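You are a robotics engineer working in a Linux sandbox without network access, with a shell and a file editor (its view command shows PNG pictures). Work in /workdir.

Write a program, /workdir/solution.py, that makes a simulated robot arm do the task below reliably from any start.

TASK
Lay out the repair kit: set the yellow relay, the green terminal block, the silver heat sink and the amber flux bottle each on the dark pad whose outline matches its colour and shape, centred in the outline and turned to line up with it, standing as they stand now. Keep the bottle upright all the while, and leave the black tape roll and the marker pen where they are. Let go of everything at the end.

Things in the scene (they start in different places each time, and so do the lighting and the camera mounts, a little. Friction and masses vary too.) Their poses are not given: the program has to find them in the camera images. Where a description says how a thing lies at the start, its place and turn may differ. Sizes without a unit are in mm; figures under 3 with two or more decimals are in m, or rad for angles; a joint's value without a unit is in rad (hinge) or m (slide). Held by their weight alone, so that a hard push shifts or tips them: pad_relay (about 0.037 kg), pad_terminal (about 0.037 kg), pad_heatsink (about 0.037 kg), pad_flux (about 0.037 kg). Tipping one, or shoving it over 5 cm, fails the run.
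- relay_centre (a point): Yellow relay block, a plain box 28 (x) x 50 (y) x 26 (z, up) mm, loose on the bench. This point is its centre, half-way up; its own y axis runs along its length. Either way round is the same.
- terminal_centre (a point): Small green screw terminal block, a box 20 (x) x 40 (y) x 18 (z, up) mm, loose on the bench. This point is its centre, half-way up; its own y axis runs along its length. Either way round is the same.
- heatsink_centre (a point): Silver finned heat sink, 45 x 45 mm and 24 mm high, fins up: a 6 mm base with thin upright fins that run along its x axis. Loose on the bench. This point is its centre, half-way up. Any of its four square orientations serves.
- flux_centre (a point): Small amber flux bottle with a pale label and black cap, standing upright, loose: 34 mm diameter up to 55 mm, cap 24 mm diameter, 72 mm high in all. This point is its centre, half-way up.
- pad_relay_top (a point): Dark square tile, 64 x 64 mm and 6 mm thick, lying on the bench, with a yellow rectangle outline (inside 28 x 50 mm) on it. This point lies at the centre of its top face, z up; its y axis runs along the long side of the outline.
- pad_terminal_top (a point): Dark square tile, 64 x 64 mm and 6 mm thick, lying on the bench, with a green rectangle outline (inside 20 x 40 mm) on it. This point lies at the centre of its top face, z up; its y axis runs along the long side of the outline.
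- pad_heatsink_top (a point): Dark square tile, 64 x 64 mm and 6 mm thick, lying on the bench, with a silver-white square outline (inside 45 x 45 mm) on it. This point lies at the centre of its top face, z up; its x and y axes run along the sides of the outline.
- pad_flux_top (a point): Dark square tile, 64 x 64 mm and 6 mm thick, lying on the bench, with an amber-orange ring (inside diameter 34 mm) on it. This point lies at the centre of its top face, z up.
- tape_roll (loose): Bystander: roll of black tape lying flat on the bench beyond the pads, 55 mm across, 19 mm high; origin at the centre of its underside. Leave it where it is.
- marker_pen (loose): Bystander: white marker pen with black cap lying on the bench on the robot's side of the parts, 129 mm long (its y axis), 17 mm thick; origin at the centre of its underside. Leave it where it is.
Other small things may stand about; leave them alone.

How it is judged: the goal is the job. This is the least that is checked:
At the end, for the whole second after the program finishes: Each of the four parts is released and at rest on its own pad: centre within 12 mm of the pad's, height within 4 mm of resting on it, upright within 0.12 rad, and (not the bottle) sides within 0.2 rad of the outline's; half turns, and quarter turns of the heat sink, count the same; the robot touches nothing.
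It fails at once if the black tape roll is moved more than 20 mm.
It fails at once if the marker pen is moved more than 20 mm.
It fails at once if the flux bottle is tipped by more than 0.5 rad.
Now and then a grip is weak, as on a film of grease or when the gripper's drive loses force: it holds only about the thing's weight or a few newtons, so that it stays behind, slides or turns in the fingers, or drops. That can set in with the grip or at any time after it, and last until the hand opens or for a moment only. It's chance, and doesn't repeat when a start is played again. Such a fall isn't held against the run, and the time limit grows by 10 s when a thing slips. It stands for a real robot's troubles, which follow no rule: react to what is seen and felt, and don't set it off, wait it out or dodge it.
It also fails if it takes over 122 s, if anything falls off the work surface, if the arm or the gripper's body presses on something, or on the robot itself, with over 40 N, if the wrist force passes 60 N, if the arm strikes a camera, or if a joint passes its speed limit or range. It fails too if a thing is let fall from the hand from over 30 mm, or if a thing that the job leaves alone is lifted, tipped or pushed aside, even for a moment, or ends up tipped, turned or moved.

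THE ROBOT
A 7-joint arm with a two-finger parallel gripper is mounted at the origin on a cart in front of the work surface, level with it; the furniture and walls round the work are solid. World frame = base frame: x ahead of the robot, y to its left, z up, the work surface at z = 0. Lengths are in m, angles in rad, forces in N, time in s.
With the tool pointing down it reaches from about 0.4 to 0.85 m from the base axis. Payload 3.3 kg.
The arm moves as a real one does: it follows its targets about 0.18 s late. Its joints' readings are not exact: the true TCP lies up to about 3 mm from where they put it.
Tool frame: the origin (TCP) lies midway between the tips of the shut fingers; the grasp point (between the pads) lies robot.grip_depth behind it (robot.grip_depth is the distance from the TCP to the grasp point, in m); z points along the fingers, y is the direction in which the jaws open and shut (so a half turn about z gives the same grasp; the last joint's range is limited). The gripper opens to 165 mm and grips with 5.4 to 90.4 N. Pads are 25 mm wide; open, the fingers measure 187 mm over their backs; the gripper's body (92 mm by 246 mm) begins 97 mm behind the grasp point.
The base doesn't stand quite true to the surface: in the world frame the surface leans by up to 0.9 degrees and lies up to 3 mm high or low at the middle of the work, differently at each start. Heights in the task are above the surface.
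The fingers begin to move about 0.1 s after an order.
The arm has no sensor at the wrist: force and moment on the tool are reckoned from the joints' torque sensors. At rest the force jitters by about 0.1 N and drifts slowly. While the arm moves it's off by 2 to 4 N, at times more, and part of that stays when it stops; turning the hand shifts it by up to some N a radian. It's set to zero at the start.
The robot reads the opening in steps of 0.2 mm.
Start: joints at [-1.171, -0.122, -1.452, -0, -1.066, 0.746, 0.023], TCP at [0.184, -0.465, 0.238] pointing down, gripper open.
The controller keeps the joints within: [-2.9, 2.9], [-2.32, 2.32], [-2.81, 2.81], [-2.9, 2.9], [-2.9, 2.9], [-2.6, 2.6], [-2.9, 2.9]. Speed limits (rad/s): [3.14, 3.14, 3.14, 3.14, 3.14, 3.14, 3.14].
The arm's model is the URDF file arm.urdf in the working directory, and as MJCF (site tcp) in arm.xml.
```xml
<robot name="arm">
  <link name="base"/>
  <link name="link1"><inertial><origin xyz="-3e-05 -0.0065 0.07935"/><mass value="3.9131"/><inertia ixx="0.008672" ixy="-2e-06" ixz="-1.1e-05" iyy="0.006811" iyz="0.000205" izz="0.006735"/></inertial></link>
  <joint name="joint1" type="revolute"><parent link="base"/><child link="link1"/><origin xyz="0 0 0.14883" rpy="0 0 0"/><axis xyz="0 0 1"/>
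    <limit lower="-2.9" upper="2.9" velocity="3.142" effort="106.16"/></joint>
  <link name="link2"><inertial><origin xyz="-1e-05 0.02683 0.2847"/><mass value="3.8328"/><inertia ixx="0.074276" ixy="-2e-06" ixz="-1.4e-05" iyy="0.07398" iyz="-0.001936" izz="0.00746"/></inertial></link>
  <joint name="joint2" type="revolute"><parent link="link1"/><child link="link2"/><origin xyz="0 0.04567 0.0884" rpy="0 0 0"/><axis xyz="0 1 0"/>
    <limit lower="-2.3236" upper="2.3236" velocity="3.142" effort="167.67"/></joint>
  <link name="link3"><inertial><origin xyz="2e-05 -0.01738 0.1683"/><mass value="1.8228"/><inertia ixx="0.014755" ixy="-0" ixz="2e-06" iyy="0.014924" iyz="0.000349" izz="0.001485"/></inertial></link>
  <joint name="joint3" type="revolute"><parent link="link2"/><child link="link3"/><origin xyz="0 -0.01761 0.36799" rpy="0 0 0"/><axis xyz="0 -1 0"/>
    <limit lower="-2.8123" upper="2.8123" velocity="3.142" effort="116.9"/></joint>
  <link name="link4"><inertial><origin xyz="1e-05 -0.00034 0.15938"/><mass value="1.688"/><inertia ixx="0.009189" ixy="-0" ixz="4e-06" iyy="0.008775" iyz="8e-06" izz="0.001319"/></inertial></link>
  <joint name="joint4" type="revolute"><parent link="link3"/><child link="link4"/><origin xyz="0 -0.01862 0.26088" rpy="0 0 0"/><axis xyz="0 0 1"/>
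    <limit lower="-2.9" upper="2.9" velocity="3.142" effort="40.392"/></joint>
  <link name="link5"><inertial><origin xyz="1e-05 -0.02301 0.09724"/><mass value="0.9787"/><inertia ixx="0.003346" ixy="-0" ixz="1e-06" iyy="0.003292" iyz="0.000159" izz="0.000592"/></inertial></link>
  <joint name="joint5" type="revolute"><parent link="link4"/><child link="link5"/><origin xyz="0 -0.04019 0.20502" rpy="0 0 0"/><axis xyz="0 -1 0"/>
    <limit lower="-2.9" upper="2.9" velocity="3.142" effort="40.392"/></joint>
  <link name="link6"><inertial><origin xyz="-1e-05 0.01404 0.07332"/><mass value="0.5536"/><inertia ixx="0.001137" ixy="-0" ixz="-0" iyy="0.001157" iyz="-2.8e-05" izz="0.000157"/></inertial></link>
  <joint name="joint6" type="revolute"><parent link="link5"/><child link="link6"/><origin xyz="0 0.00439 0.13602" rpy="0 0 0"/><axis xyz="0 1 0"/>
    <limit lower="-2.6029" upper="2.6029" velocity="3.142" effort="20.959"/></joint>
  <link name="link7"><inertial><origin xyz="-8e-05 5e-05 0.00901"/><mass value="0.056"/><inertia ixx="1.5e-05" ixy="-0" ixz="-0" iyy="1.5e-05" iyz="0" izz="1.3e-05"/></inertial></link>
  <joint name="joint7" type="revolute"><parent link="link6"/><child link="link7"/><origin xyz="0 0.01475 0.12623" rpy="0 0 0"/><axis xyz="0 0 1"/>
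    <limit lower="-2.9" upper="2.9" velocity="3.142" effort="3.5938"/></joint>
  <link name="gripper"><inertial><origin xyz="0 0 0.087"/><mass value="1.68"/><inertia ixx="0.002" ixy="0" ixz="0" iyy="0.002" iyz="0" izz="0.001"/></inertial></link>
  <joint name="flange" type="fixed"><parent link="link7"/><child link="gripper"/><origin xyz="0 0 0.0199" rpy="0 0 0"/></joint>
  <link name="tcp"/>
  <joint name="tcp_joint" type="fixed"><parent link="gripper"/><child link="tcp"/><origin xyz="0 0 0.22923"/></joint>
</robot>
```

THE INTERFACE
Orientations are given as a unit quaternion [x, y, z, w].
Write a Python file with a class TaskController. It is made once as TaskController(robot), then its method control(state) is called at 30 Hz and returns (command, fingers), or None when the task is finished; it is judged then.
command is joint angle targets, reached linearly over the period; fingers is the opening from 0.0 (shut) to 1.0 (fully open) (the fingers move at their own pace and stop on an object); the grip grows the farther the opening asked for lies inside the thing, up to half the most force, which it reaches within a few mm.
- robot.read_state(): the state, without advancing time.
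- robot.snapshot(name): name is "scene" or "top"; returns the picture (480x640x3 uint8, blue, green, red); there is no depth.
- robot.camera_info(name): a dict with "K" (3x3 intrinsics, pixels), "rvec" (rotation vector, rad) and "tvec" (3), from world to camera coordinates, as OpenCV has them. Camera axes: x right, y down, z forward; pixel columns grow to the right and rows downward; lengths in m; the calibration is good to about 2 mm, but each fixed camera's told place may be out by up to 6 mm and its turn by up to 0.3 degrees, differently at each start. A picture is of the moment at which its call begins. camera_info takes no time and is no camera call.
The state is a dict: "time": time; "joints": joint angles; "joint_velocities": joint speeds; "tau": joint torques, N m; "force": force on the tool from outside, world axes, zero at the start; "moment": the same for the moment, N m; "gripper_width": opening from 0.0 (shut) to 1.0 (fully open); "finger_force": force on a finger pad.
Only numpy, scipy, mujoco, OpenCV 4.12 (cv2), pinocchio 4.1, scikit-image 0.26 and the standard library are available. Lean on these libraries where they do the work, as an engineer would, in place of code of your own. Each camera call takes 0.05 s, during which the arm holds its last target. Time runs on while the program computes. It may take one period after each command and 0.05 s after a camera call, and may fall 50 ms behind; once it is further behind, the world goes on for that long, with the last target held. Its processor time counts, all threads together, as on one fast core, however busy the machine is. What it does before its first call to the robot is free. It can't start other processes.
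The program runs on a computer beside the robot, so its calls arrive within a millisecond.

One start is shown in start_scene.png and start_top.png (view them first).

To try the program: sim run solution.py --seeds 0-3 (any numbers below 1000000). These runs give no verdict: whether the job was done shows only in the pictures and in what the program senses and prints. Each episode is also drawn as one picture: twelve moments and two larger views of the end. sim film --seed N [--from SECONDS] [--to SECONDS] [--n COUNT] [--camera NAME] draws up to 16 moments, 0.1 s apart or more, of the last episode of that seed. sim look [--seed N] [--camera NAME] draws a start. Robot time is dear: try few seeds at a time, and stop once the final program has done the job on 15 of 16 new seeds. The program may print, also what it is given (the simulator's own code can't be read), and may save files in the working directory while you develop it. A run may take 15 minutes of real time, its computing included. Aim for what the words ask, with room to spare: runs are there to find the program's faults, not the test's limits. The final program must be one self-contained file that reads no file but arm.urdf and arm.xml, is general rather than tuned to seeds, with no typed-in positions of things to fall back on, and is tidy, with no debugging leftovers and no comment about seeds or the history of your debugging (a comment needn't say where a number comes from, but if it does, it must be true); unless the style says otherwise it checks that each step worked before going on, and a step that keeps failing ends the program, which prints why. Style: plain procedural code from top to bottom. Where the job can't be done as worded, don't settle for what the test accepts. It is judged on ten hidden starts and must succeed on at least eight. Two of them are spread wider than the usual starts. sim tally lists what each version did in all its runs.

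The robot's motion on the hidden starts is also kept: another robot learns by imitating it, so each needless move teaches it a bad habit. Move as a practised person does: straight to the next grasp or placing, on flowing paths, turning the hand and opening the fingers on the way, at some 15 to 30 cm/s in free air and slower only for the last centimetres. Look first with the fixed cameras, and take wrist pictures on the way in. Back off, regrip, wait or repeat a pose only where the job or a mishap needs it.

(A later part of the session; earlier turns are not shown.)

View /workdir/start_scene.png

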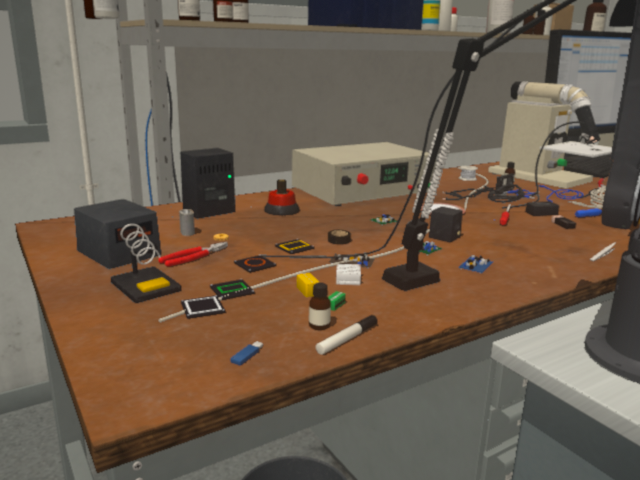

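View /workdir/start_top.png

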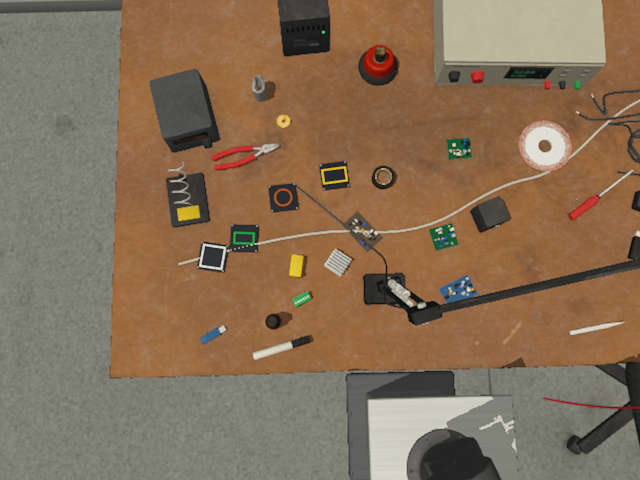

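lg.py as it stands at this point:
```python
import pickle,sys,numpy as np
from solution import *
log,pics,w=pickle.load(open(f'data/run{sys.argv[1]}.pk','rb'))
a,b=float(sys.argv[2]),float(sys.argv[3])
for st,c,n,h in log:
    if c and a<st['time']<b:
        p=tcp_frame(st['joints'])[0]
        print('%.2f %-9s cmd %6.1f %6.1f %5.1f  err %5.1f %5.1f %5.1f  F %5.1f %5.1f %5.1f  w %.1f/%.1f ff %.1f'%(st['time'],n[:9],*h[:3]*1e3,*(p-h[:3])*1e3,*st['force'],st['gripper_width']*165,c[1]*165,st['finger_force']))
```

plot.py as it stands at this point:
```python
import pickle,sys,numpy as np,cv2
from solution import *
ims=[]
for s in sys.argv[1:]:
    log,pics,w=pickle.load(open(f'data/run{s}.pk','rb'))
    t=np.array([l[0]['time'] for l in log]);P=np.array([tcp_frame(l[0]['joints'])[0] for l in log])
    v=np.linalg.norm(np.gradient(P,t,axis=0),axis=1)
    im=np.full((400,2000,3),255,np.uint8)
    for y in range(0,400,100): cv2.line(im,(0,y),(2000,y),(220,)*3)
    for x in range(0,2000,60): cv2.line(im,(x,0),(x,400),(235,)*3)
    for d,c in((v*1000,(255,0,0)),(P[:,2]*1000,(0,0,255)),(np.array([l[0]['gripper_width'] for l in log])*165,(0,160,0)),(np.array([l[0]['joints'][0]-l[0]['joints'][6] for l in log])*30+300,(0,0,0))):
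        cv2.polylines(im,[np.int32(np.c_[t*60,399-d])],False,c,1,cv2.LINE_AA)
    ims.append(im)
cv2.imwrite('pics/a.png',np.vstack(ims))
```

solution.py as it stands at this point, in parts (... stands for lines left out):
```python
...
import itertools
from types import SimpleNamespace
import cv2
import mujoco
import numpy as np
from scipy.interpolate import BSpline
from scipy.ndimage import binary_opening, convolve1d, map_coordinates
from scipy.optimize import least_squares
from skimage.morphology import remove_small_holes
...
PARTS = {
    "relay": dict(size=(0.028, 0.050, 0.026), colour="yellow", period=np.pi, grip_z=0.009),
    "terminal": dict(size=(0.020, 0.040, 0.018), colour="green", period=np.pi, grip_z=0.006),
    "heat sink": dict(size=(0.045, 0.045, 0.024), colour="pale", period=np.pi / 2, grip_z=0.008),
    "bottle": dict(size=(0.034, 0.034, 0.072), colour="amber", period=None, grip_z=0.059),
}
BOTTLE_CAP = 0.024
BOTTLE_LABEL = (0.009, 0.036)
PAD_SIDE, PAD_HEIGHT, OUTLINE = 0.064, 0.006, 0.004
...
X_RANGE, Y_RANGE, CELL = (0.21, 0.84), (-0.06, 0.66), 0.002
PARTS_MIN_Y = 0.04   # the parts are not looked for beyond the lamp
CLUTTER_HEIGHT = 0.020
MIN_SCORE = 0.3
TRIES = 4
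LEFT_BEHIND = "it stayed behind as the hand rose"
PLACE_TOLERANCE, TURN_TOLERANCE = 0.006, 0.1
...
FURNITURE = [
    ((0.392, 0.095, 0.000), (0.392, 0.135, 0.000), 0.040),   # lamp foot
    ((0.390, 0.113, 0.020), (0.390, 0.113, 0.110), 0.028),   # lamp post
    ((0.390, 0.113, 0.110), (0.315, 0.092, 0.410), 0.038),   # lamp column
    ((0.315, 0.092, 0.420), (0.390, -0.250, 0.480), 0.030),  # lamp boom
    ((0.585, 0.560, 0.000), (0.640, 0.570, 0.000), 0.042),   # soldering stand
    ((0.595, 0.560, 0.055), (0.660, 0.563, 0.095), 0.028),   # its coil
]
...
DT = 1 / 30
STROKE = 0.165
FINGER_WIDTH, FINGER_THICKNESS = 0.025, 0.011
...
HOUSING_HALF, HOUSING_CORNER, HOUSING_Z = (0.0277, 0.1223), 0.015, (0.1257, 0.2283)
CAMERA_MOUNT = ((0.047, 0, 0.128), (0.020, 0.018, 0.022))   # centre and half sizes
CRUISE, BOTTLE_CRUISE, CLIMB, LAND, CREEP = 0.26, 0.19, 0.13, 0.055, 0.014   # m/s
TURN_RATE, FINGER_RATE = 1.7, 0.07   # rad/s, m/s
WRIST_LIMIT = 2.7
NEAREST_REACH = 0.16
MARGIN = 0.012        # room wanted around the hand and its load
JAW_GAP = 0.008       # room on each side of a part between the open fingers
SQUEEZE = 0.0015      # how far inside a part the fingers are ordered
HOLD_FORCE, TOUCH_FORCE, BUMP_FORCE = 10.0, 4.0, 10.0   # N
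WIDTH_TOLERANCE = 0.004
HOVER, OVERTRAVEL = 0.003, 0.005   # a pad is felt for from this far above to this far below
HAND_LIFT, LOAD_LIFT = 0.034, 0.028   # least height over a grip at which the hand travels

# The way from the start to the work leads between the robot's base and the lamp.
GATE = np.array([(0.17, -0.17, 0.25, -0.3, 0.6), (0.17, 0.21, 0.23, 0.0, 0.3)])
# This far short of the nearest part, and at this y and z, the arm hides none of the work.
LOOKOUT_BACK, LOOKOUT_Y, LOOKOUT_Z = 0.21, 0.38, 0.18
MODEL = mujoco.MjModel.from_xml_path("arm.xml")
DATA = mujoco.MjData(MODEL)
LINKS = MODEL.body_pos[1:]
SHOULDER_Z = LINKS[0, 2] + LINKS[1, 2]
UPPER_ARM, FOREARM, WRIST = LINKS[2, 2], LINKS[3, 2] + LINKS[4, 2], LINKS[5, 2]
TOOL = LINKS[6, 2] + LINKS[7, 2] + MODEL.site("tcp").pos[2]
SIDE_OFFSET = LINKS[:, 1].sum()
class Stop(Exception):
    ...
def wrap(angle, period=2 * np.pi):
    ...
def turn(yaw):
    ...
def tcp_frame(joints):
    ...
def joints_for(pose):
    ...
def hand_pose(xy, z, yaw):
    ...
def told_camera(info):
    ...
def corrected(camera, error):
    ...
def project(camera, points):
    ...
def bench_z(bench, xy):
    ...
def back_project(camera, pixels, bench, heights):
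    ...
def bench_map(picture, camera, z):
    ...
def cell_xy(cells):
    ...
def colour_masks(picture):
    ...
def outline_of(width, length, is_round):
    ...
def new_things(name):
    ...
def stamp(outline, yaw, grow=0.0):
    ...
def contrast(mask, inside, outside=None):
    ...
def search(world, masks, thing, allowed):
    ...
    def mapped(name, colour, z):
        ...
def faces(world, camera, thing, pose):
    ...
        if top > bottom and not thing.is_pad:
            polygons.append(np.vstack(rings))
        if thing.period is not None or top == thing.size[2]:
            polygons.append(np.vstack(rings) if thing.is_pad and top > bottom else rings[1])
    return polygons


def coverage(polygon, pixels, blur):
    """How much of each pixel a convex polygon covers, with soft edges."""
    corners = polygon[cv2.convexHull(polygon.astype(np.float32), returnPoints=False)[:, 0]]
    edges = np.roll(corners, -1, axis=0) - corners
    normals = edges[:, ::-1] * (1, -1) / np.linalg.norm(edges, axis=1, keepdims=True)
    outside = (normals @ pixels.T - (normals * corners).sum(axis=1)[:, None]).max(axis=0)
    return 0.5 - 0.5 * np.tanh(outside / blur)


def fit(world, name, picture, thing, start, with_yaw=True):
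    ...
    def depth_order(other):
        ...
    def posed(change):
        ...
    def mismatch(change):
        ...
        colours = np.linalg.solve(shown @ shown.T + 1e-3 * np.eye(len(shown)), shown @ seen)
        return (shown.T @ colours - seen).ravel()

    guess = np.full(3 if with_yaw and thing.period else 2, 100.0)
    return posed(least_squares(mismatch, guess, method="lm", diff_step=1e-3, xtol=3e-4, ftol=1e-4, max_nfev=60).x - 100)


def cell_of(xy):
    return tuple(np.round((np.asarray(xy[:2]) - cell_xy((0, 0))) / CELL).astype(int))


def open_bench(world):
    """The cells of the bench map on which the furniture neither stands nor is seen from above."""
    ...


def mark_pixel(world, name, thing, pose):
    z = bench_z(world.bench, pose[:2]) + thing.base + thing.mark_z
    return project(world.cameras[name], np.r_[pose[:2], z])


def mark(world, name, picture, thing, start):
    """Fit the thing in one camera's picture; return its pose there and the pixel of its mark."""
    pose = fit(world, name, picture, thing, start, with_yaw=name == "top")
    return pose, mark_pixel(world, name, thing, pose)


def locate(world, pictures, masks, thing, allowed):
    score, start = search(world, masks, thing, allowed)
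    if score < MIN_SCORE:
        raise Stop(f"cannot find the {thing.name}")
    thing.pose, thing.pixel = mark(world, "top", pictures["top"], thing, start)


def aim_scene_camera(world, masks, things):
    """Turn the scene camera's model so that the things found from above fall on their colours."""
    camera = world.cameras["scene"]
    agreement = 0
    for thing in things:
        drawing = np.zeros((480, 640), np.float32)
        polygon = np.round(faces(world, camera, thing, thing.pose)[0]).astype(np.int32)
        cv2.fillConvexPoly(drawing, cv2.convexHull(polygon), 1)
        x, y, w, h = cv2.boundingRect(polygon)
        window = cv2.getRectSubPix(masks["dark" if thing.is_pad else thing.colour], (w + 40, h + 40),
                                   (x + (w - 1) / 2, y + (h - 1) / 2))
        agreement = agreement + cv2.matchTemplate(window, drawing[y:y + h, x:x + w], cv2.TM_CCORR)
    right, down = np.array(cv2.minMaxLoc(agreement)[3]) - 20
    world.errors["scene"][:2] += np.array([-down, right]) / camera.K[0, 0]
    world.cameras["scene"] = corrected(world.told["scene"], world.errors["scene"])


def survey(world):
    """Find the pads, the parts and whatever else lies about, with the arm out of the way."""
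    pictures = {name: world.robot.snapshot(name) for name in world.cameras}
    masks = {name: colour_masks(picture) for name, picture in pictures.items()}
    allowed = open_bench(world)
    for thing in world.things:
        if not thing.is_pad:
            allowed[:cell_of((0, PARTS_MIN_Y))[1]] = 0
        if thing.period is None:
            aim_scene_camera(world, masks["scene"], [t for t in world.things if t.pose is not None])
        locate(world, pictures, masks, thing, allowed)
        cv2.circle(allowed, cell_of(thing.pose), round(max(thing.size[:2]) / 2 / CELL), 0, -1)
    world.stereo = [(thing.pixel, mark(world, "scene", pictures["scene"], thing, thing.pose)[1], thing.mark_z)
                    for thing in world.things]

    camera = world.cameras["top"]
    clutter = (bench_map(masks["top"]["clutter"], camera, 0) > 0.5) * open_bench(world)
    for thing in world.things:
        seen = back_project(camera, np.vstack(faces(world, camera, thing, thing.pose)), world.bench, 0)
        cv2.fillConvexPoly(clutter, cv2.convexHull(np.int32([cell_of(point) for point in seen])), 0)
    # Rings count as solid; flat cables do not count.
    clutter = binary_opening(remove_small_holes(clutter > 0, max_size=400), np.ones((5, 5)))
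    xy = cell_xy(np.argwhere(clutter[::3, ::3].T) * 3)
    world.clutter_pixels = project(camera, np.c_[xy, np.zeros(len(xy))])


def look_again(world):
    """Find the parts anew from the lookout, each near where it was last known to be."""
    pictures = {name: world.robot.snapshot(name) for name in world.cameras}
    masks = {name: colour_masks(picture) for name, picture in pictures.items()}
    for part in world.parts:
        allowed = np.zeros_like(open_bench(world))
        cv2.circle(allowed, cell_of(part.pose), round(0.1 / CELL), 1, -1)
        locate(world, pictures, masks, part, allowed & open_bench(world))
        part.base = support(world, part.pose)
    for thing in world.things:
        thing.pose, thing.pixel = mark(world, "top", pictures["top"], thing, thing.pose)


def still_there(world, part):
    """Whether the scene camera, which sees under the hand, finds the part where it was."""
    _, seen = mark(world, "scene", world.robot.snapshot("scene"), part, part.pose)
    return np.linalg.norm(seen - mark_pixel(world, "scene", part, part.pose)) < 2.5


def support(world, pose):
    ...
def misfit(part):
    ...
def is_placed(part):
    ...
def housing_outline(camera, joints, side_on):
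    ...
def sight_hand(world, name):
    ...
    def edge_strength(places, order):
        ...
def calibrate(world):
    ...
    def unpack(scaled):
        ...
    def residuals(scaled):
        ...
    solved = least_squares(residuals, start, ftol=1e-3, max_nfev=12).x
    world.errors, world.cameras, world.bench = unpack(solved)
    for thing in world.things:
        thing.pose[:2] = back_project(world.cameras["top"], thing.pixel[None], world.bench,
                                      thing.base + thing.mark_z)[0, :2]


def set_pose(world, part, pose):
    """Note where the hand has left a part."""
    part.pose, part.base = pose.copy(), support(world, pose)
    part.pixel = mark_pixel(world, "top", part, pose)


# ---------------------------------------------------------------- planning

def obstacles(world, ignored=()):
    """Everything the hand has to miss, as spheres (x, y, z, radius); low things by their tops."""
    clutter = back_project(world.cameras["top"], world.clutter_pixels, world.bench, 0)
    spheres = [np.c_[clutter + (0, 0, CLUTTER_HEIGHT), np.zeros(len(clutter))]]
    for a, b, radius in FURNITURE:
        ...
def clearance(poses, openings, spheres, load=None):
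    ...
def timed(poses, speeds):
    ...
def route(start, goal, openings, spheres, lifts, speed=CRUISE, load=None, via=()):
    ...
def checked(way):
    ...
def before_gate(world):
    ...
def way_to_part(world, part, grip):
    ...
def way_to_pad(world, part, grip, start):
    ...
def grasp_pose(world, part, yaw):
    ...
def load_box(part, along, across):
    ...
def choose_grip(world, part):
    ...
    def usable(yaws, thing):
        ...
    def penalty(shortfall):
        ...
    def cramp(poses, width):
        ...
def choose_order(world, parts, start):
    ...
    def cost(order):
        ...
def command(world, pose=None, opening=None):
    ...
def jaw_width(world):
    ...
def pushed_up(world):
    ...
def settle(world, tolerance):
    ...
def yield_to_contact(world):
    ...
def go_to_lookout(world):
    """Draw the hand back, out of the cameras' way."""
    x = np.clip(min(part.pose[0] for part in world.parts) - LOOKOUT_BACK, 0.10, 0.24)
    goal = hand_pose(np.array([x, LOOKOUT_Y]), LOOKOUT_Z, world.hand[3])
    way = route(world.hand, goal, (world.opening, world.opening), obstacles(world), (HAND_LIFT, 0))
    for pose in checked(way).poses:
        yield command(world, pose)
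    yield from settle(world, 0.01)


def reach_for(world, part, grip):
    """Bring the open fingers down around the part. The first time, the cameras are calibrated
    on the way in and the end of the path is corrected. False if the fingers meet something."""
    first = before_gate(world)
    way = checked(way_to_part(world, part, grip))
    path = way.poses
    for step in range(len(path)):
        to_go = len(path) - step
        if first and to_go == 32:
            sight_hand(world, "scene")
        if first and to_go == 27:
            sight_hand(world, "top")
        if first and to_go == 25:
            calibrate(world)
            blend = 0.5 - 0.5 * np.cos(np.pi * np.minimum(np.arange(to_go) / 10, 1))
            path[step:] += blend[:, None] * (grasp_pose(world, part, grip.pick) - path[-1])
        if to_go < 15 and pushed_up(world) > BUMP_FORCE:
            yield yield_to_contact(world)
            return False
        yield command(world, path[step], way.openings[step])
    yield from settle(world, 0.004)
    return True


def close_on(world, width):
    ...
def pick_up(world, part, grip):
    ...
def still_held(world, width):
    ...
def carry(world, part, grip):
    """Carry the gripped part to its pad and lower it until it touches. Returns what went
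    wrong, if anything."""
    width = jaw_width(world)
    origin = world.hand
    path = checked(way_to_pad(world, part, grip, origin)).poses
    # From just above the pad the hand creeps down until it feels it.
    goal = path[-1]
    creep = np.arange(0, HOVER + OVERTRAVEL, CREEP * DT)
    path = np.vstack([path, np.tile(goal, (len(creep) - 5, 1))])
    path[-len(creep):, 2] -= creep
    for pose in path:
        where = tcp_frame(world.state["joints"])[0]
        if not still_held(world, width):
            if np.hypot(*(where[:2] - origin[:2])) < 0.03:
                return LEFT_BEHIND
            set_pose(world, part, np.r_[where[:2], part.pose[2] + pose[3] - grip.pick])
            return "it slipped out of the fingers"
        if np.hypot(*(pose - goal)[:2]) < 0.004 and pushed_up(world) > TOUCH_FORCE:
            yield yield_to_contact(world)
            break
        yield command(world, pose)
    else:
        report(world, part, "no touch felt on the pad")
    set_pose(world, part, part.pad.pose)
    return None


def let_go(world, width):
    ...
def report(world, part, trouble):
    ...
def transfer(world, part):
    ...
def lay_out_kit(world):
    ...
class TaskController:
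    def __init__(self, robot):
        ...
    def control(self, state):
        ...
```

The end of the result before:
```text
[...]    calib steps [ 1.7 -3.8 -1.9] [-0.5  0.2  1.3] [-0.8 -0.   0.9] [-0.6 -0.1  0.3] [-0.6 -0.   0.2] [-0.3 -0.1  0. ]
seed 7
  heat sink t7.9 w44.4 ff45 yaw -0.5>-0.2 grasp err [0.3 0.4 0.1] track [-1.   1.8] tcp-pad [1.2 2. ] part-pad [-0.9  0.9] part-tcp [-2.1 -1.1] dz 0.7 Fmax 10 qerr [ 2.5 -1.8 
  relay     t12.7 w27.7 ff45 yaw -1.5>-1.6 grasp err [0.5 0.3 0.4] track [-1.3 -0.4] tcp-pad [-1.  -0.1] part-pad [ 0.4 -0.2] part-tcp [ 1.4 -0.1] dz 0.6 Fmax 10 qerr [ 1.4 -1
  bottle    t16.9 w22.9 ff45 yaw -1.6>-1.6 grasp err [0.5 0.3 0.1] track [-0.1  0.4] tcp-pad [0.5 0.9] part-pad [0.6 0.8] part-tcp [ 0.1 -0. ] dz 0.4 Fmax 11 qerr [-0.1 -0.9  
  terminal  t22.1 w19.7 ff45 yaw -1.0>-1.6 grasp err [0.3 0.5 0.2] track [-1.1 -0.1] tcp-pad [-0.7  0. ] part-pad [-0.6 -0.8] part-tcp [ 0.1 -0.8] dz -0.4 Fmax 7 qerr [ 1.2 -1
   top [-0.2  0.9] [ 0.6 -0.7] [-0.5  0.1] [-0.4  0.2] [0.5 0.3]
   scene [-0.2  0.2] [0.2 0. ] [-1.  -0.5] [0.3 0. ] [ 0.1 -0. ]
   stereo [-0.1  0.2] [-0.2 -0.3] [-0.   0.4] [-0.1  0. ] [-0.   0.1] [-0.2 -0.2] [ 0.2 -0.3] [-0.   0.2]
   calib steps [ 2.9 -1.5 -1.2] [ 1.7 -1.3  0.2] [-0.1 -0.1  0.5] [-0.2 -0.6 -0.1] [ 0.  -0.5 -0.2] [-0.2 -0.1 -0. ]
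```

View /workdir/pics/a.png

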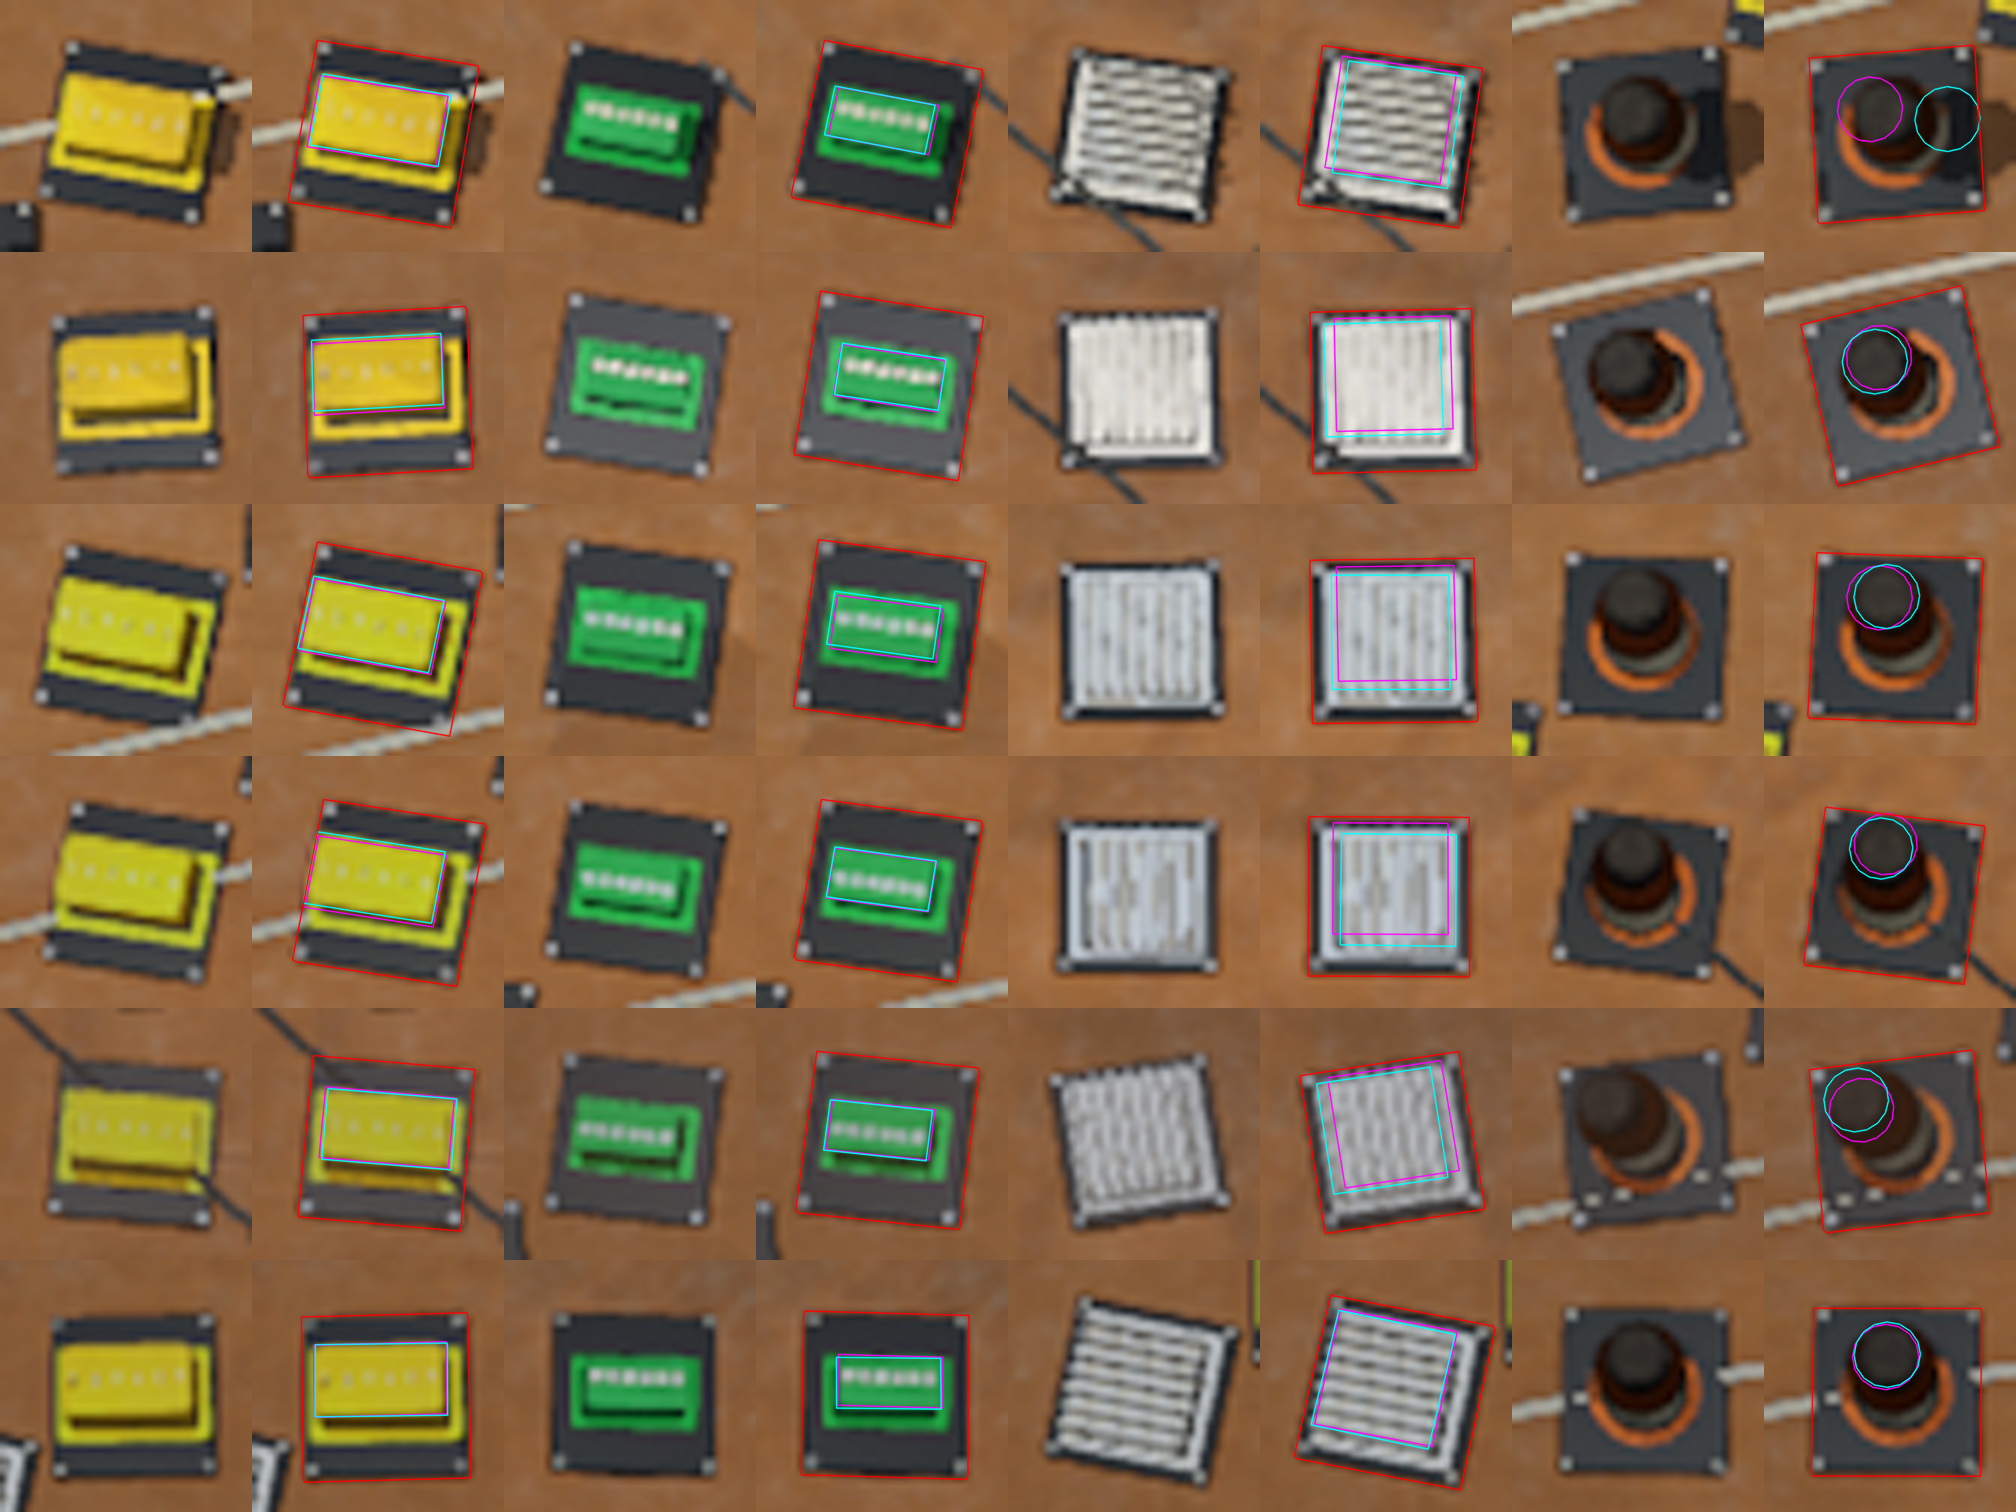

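```bash
cd /workdir; python3 - <<'E'
s=open('solution.py').read()
def rep(a,b):
    global s
    assert s.count(a)==1,(s.count(a),a)
    s=s.replace(a,b)
a=s.index('def fit('); b=s.index('def cell_of')
s=s[:a]+'''def comparison(world, name, picture, thing, poses):
    """A function of the thing's pose: how the picture around the given poses differs from a drawing
    of it among its neighbours. The faces' colours are solved for, so the lighting does not matter."""
    camera = world.cameras[name]
    x, y, w, h = cv2.boundingRect(np.vstack([np.vstack(faces(world, camera, thing, p)) for p in poses]).astype(np.float32))
    columns, rows = np.meshgrid(np.arange(x - 5, x + w + 5).clip(0, 639), np.arange(y - 5, y + h + 5).clip(0, 479))
    pixels = np.c_[columns.ravel(), rows.ravel()].astype(float)
    seen = picture[rows.ravel(), columns.ravel()].astype(float)

    def nearness(is_pad, pose):
        return not is_pad, -np.linalg.norm(camera.R @ np.r_[pose[:2], 0] + camera.t)

    others = [other for other in world.things if other.pose is not None and other is not thing]
    behind, before = [np.ones(len(pixels))], []
    for other in sorted(others, key=lambda other: nearness(other.is_pad, other.pose)):
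        polygons = faces(world, camera, other, other.pose)
        corners = np.vstack(polygons)
        if (corners.max(axis=0) > pixels[0]).all() and (corners.min(axis=0) < pixels[-1]).all():
            is_before = nearness(other.is_pad, other.pose) > nearness(thing.is_pad, poses[0])
            (before if is_before else behind).extend(coverage(polygon, pixels) for polygon in polygons)

    def difference(pose):
        shown = np.array(behind + [coverage(polygon, pixels) for polygon in faces(world, camera, thing, pose)] + before)
        shown[:-1] *= np.cumprod(1 - shown[:0:-1], axis=0)[::-1]
        colours = np.linalg.solve(shown @ shown.T + 1e-3 * np.eye(len(shown)), shown @ seen)
        return (shown.T @ colours - seen).ravel()

    return difference


def fit(world, pictures, thing, starts):
    """The pose, refined from the best of the starts, at which the thing best matches the pictures.
    Its turn can only be told from above."""
    differences = [comparison(world, name, picture, thing, starts) for name, picture in pictures.items()]
    units = np.diag([0.001, 0.001, 0.04])[:3 if thing.period and "top" in pictures else 2]
    results = []
    for start in starts:
        # The unknowns start at 100 units, which makes the solver's relative steps a tenth of a unit.
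        solved = least_squares(lambda x: np.concatenate([f(start + (x - 100) @ units) for f in differences]),
                               np.full(len(units), 100.0), method="lm", diff_step=1e-3, xtol=3e-4, ftol=1e-4,
                               max_nfev=60)
        results.append((solved.cost, start + (solved.x - 100) @ units))
    return min(results, key=lambda result: result[0])[1]


'''+s[b:]
rep("def coverage(polygon, pixels, blur):","def coverage(polygon, pixels):");rep("outside / blur","outside / 0.8")
a=s.index('def mark(world'); b=s.index('def aim_scene')
s=s[:a]+'''def set_pose(world, thing, pose):
    """Note where a thing is. Its pixel in the top picture is kept, as that outlasts a calibration."""
    thing.pose = pose.copy()
    thing.base = 0.0 if thing.is_pad else support(world, pose)
    thing.pixel = mark_pixel(world, "top", thing, pose)


def scene_pixel(world, picture, thing):
    """Where the thing's mark is seen in a scene picture."""
    return mark_pixel(world, "scene", thing, fit(world, {"scene": picture}, thing, [thing.pose]))


'''+s[b:]
a=s.index('def set_pose(world, part'); b=s.index('# ---------------------------------------------------------------- planning')
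s=s[:a]+s[b:]
rep("        locate(world, pictures, masks, thing, allowed)\n","""        score, rough = search(world, masks, thing, allowed)
        if score < MIN_SCORE:
            raise Stop(f"cannot find the {thing.name}")
        set_pose(world, thing, fit(world, {"top": pictures["top"]}, thing, [rough]))
""")
rep('''[(thing.pixel, mark(world, "scene", pictures["scene"], thing, thing.pose)[1], thing.mark_z)
                    for thing in world.things]''','''[(thing.pixel, scene_pixel(world, pictures["scene"], thing), thing.mark_z) for thing in world.things]''')
a=s.index('        locate(world, pictures, masks, part'); b=s.index('def still_there')
s=s[:a]+'''        score, rough = search(world, masks, part, allowed & open_bench(world))
        if score < MIN_SCORE:
            raise Stop(f"cannot find the {part.name} any more")
        set_pose(world, part, fit(world, pictures, part, [rough, part.pose]))
    # Once more, now that each thing's neighbours and what it stands on are known.
    for thing in world.things:
        set_pose(world, thing, fit(world, pictures, thing, [thing.pose]))


'''+s[b:]
rep('''    _, seen = mark(world, "scene", world.robot.snapshot("scene"), part, part.pose)''','''    seen = scene_pixel(world, world.robot.snapshot("scene"), part)''')
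rep("HOVER + OVERTRAVEL, CREEP * DT)","HOVER + 2 * OVERTRAVEL, CREEP * DT)")
rep('''            yield yield_to_contact(world)
            break
        yield command(world, pose)
    else:
        report(world, part, "no touch felt on the pad")
''','''            break
        yield command(world, pose)
    else:
        report(world, part, "no touch felt on the pad")
    yield yield_to_contact(world)
''')
rep("HOVER + 2 * OVERTRAVEL","HOVER + OVERTRAVEL");rep("HOVER, OVERTRAVEL = 0.003, 0.005   # a pad is felt for from this far above to this far below","HOVER, OVERTRAVEL = 0.003, 0.009   # the target creeps from this far above a pad to this far below")
open('solution.py','w').write(s)
E
cat > relook.py <<'E'
import pickle,sys,time,numpy as np
from solution import *
np.set_printoptions(precision=1,suppress=True,linewidth=200)
rng=np.random.default_rng(0)
for s in sys.argv[1:]:
    for mode in ('expected','lost'):
        log,pics,w=pickle.load(open(f'data/run{s}.pk','rb'))
        last={c:im for c,im,*_ in pics}
        w.robot=SimpleNamespace(snapshot=last.get)
        for t,(p,b) in zip(w.things[:4],pics[3][3][0]): pass
        for p in w.parts: set_pose(w,p,p.pad.pose+(0 if mode=='expected' else np.r_[rng.uniform(-.05,.05,2),rng.uniform(-1,1)]))
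        t=time.process_time();look_again(w)
        print(s,mode,*['%s %s %.2f|'%(p.name[:4],(p.pose-p.pad.pose)[:2]*1e3,misfit(p)[1]) for p in w.parts],'%.2fs'%(time.process_time()-t))
E
OMP_NUM_THREADS=1 python3 relook.py 0 1 2 3 4 5 6 7; python3 lg.py 6 5.6 8.3 | awk 'NR%2==0'
```

```text
0 expected rela [ 0.8 -0.8] 0.00| term [ 1.6 -0.2] 0.03| heat [-2.7  0.3] 0.02| bott [-1.9 -0.9] 0.00| 0.38s
0 lost rela [ 0.8 -0.8] 0.00| term [ 1.8 -0.1] 0.03| heat [-2.9  0.3] 0.02| bott [-2.1 -0.5] 0.00| 0.70s
1 expected rela [3.4 2.3] 0.00| term [-1.3  0.6] 0.01| heat [-3.3  2.4] 0.00| bott [-1.7  1.9] 0.00| 0.37s
1 lost rela [3.3 2.3] 0.00| term [ 0.3 -0.1] 0.00| heat [-3.3  2.4] 0.00| bott [-1.7  1.6] 0.00| 0.70s
2 expected rela [ 0.4 -0.7] 0.01| term [0.2 0.8] 0.03| heat [-1.5  2.8] 0.04| bott [ 0.6 -4.1] 0.00| 0.54s
2 lost rela [0.6 0. ] 0.00| term [0.2 0.8] 0.02| heat [-1.5  2.8] 0.03| bott [ 0.6 -4.1] 0.00| 0.84s
3 expected rela [1.3 0.6] 0.00| term [ 0.4 -0.3] 0.01| heat [-2.   2.7] 0.00| bott [-1.2  1.4] 0.00| 0.35s
3 lost rela [1.3 0.7] 0.00| term [ 0.7 -0.2] 0.01| heat [-2.   2.7] 0.00| bott [-1.3  1.3] 0.00| 0.64s
4 expected rela [0.6 1.7] 0.01| term [0.8 0.7] 0.02| heat [-3.8  2.7] 0.01| bott [ 0.4 -1.9] 0.00| 0.36s
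4 lost rela [0.7 1.7] 0.02| term [1.6 0.5] 0.00| heat [-3.6  2. ] 0.01| bott [ 0.5 -1.9] 0.00| 0.70s
5 expected rela [1.3 1.5] 0.00| term [-0.4 -0.1] 0.02| heat [-4.6 -2.7] 0.02| bott [-1.8  1.6] 0.00| 0.36s
5 lost rela [1.3 1.5] 0.00| term [-0.4 -0.1] 0.02| heat [-4.7 -3. ] 0.02| bott [-2.1  1.4] 0.00| 0.59s
6 expected rela [-1.1 -0.6] 0.01| term [-0.8  0.2] 0.01| heat [-3.4  4.3] 0.01| bott [4.3 1.9] 0.00| 0.36s
6 lost rela [-1.  -0.6] 0.02| term [-0.8  0.2] 0.01| heat [-3.   3.5] 0.02| bott [4.3 2. ] 0.00| 0.57s
7 expected rela [-0.4 -0.3] 0.01| term [-0.8  0.7] 0.02| heat [-0.3  2. ] 0.03| bott [ 1.4 -0.7] 0.00| 0.35s
7 lost rela [-0.3 -0.3] 0.01| term [ 44.5 -23.5] 0.11| heat [-0.2  2.1] 0.02| bott [ 1.3 -0.7] 0.00| 0.97s
5.64 close_on  cmd  486.5  328.0  62.2  err  -1.9   0.7   1.6  F  -3.4  -1.8   0.1  w 40.0/33.0 ff 0.0
5.71 close_on  cmd  486.5  328.0  62.2  err  -1.4   0.5   0.9  F  -3.4  -1.0   0.6  w 38.9/28.3 ff 0.0
5.78 close_on  cmd  486.5  328.0  62.2  err  -0.9   0.4   0.6  F  -4.8  -0.6   0.7  w 35.1/23.7 ff 0.0
5.84 close_on  cmd  486.5  328.0  62.2  err  -0.6   0.3   0.4  F  -4.6  -1.0   0.7  w 30.6/22.5 ff 0.0
6.01 close_on  cmd  486.5  328.0  62.2  err  -0.2   0.1   0.2  F  -4.7  -0.5   0.3  w 23.2/21.7 ff 24.3
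6.08 carry     cmd  486.5  328.0  62.4  err  -0.1   0.1   0.0  F  -4.6  -0.0   0.8  w 23.2/21.7 ff 27.3
6.14 carry     cmd  486.5  328.0  63.5  err  -0.1   0.1  -1.1  F  -4.4  -0.1   0.9  w 22.9/21.7 ff 44.4
6.21 carry     cmd  486.5  328.0  66.7  err  -0.1   0.1  -4.2  F  -4.3  -0.2   1.1  w 22.9/21.7 ff 45.2
6.28 carry     cmd  486.5  328.0  72.2  err  -0.1   0.1  -9.8  F  -4.1   0.2   1.0  w 22.9/21.7 ff 45.2
6.34 carry     cmd  486.5  328.0  79.7  err  -0.4  -0.2 -16.8  F  -3.7  -0.0  -1.9  w 22.9/21.7 ff 45.2
6.41 carry     cmd  486.5  328.0  88.2  err  -1.5  -1.0 -22.1  F  -7.1  -2.3  -2.6  w 22.9/21.7 ff 45.2
6.47 carry     cmd  486.5  328.8  96.2  err  -1.4  -1.7 -24.9  F  -6.1  -1.3  -1.8  w 22.9/21.7 ff 45.2
6.54 carry     cmd  486.6  331.6 102.7  err  -1.1  -4.2 -24.2  F  -6.0  -1.3  -1.8  w 22.9/21.7 ff 45.2
6.61 carry     cmd  486.9  337.8 106.4  err  -0.4  -9.7 -20.1  F  -3.7  -1.3  -0.9  w 22.9/21.7 ff 45.2
6.67 carry     cmd  487.3  347.3 107.6  err   0.3 -18.0 -13.1  F  -5.6  -1.3  -0.6  w 22.9/21.7 ff 45.2
6.74 carry     cmd  487.7  359.0 107.0  err   1.5 -27.5  -6.1  F  -3.5  -2.5   1.2  w 22.9/21.7 ff 45.2
6.81 carry     cmd  488.2  371.6 105.7  err   1.0 -34.3  -0.9  F  -5.3   0.2   0.6  w 22.9/21.7 ff 45.2
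6.88 carry     cmd  488.7  384.1 104.4  err   0.2 -37.8   1.8  F  -4.7  -1.9   1.6  w 23.4/21.7 ff 10.7
6.94 carry     cmd  489.3  396.7 103.1  err  -0.1 -39.1   3.1  F  -3.8  -0.4   0.5  w 23.8/15.2 ff 2.8
7.01 carry     cmd  489.8  409.3 101.8  err  -0.5 -39.5   3.5  F  -7.0  -0.7   1.4  w 22.9/15.2 ff 19.7
7.08 carry     cmd  490.3  421.9 100.6  err  -1.0 -39.6   3.7  F  -5.8  -1.0  -0.8  w 22.0/15.2 ff 45.2
7.14 carry     cmd  490.8  434.5  99.3  err  -1.6 -39.1   3.8  F  -4.5  -2.1   0.1  w 22.0/15.2 ff 45.2
7.21 carry     cmd  491.3  447.1  98.0  err  -2.4 -38.3   3.8  F  -4.9  -2.1   0.2  w 22.0/15.2 ff 45.2
7.28 carry     cmd  491.8  459.7  96.7  err  -2.7 -38.1   3.8  F  -4.8  -1.1   0.2  w 22.0/15.2 ff 45.2
7.34 carry     cmd  492.3  472.3  95.4  err  -2.8 -38.1   3.8  F  -5.3  -2.9  -0.2  w 22.0/15.2 ff 45.2
7.41 carry     cmd  492.8  484.8  94.1  err  -2.9 -38.1   3.8  F  -4.1  -2.0   0.1  w 22.0/15.2 ff 45.2
7.47 carry     cmd  493.3  496.9  92.5  err  -2.9 -37.6   4.1  F  -4.6  -1.1  -0.3  w 22.0/15.2 ff 45.2
7.54 carry     cmd  493.7  507.1  90.1  err  -2.8 -35.2   5.2  F  -3.5  -2.0  -0.7  w 22.0/15.2 ff 45.2
7.61 carry     cmd  494.0  514.2  86.7  err  -2.6 -30.0   7.1  F  -5.4  -0.5   0.8  w 22.0/15.2 ff 45.2
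7.67 carry     cmd  494.1  517.9  82.7  err  -2.1 -21.9   9.2  F  -4.5   1.0  -0.5  w 22.0/15.2 ff 45.2
7.74 carry     cmd  494.2  519.1  78.6  err  -0.9 -12.6  10.7  F  -2.8   0.9  -0.6  w 22.0/15.2 ff 45.2
7.81 carry     cmd  494.2  519.2  75.3  err  -1.0  -6.2  10.8  F  -4.8   0.8   0.1  w 22.0/15.2 ff 45.2
7.88 carry     cmd  494.2  519.2  73.2  err  -1.1  -2.7   9.3  F  -5.9   0.9  -0.2  w 22.0/15.2 ff 45.2
7.94 carry     cmd  494.2  519.2  72.0  err  -0.5  -0.6   8.3  F  -4.9  -0.8   1.7  w 22.0/15.2 ff 45.2
8.01 carry     cmd  494.2  519.2  70.7  err   0.6   0.9   7.4  F  -4.5  -1.4   0.9  w 22.0/15.2 ff 45.2
8.07 carry     cmd  495.2  520.4  76.3  err   0.0   0.0   0.0  F  -4.2  -2.0   4.4  w 22.0/15.2 ff 45.2
8.14 let_go    cmd  495.2  520.4  76.3  err   0.2   0.2  -0.1  F  -5.8  -1.9  12.4  w 22.0/40.0 ff 45.2
8.21 let_go    cmd  495.2  520.4  76.3  err   0.1   0.2  -0.1  F  -5.7  -1.5   7.1  w 22.0/40.0 ff 45.2
8.28 let_go    cmd  495.2  520.4  76.3  err  -0.4  -0.2  -0.9  F  -5.7   0.2   0.3  w 30.9/40.0 ff 0.0
```

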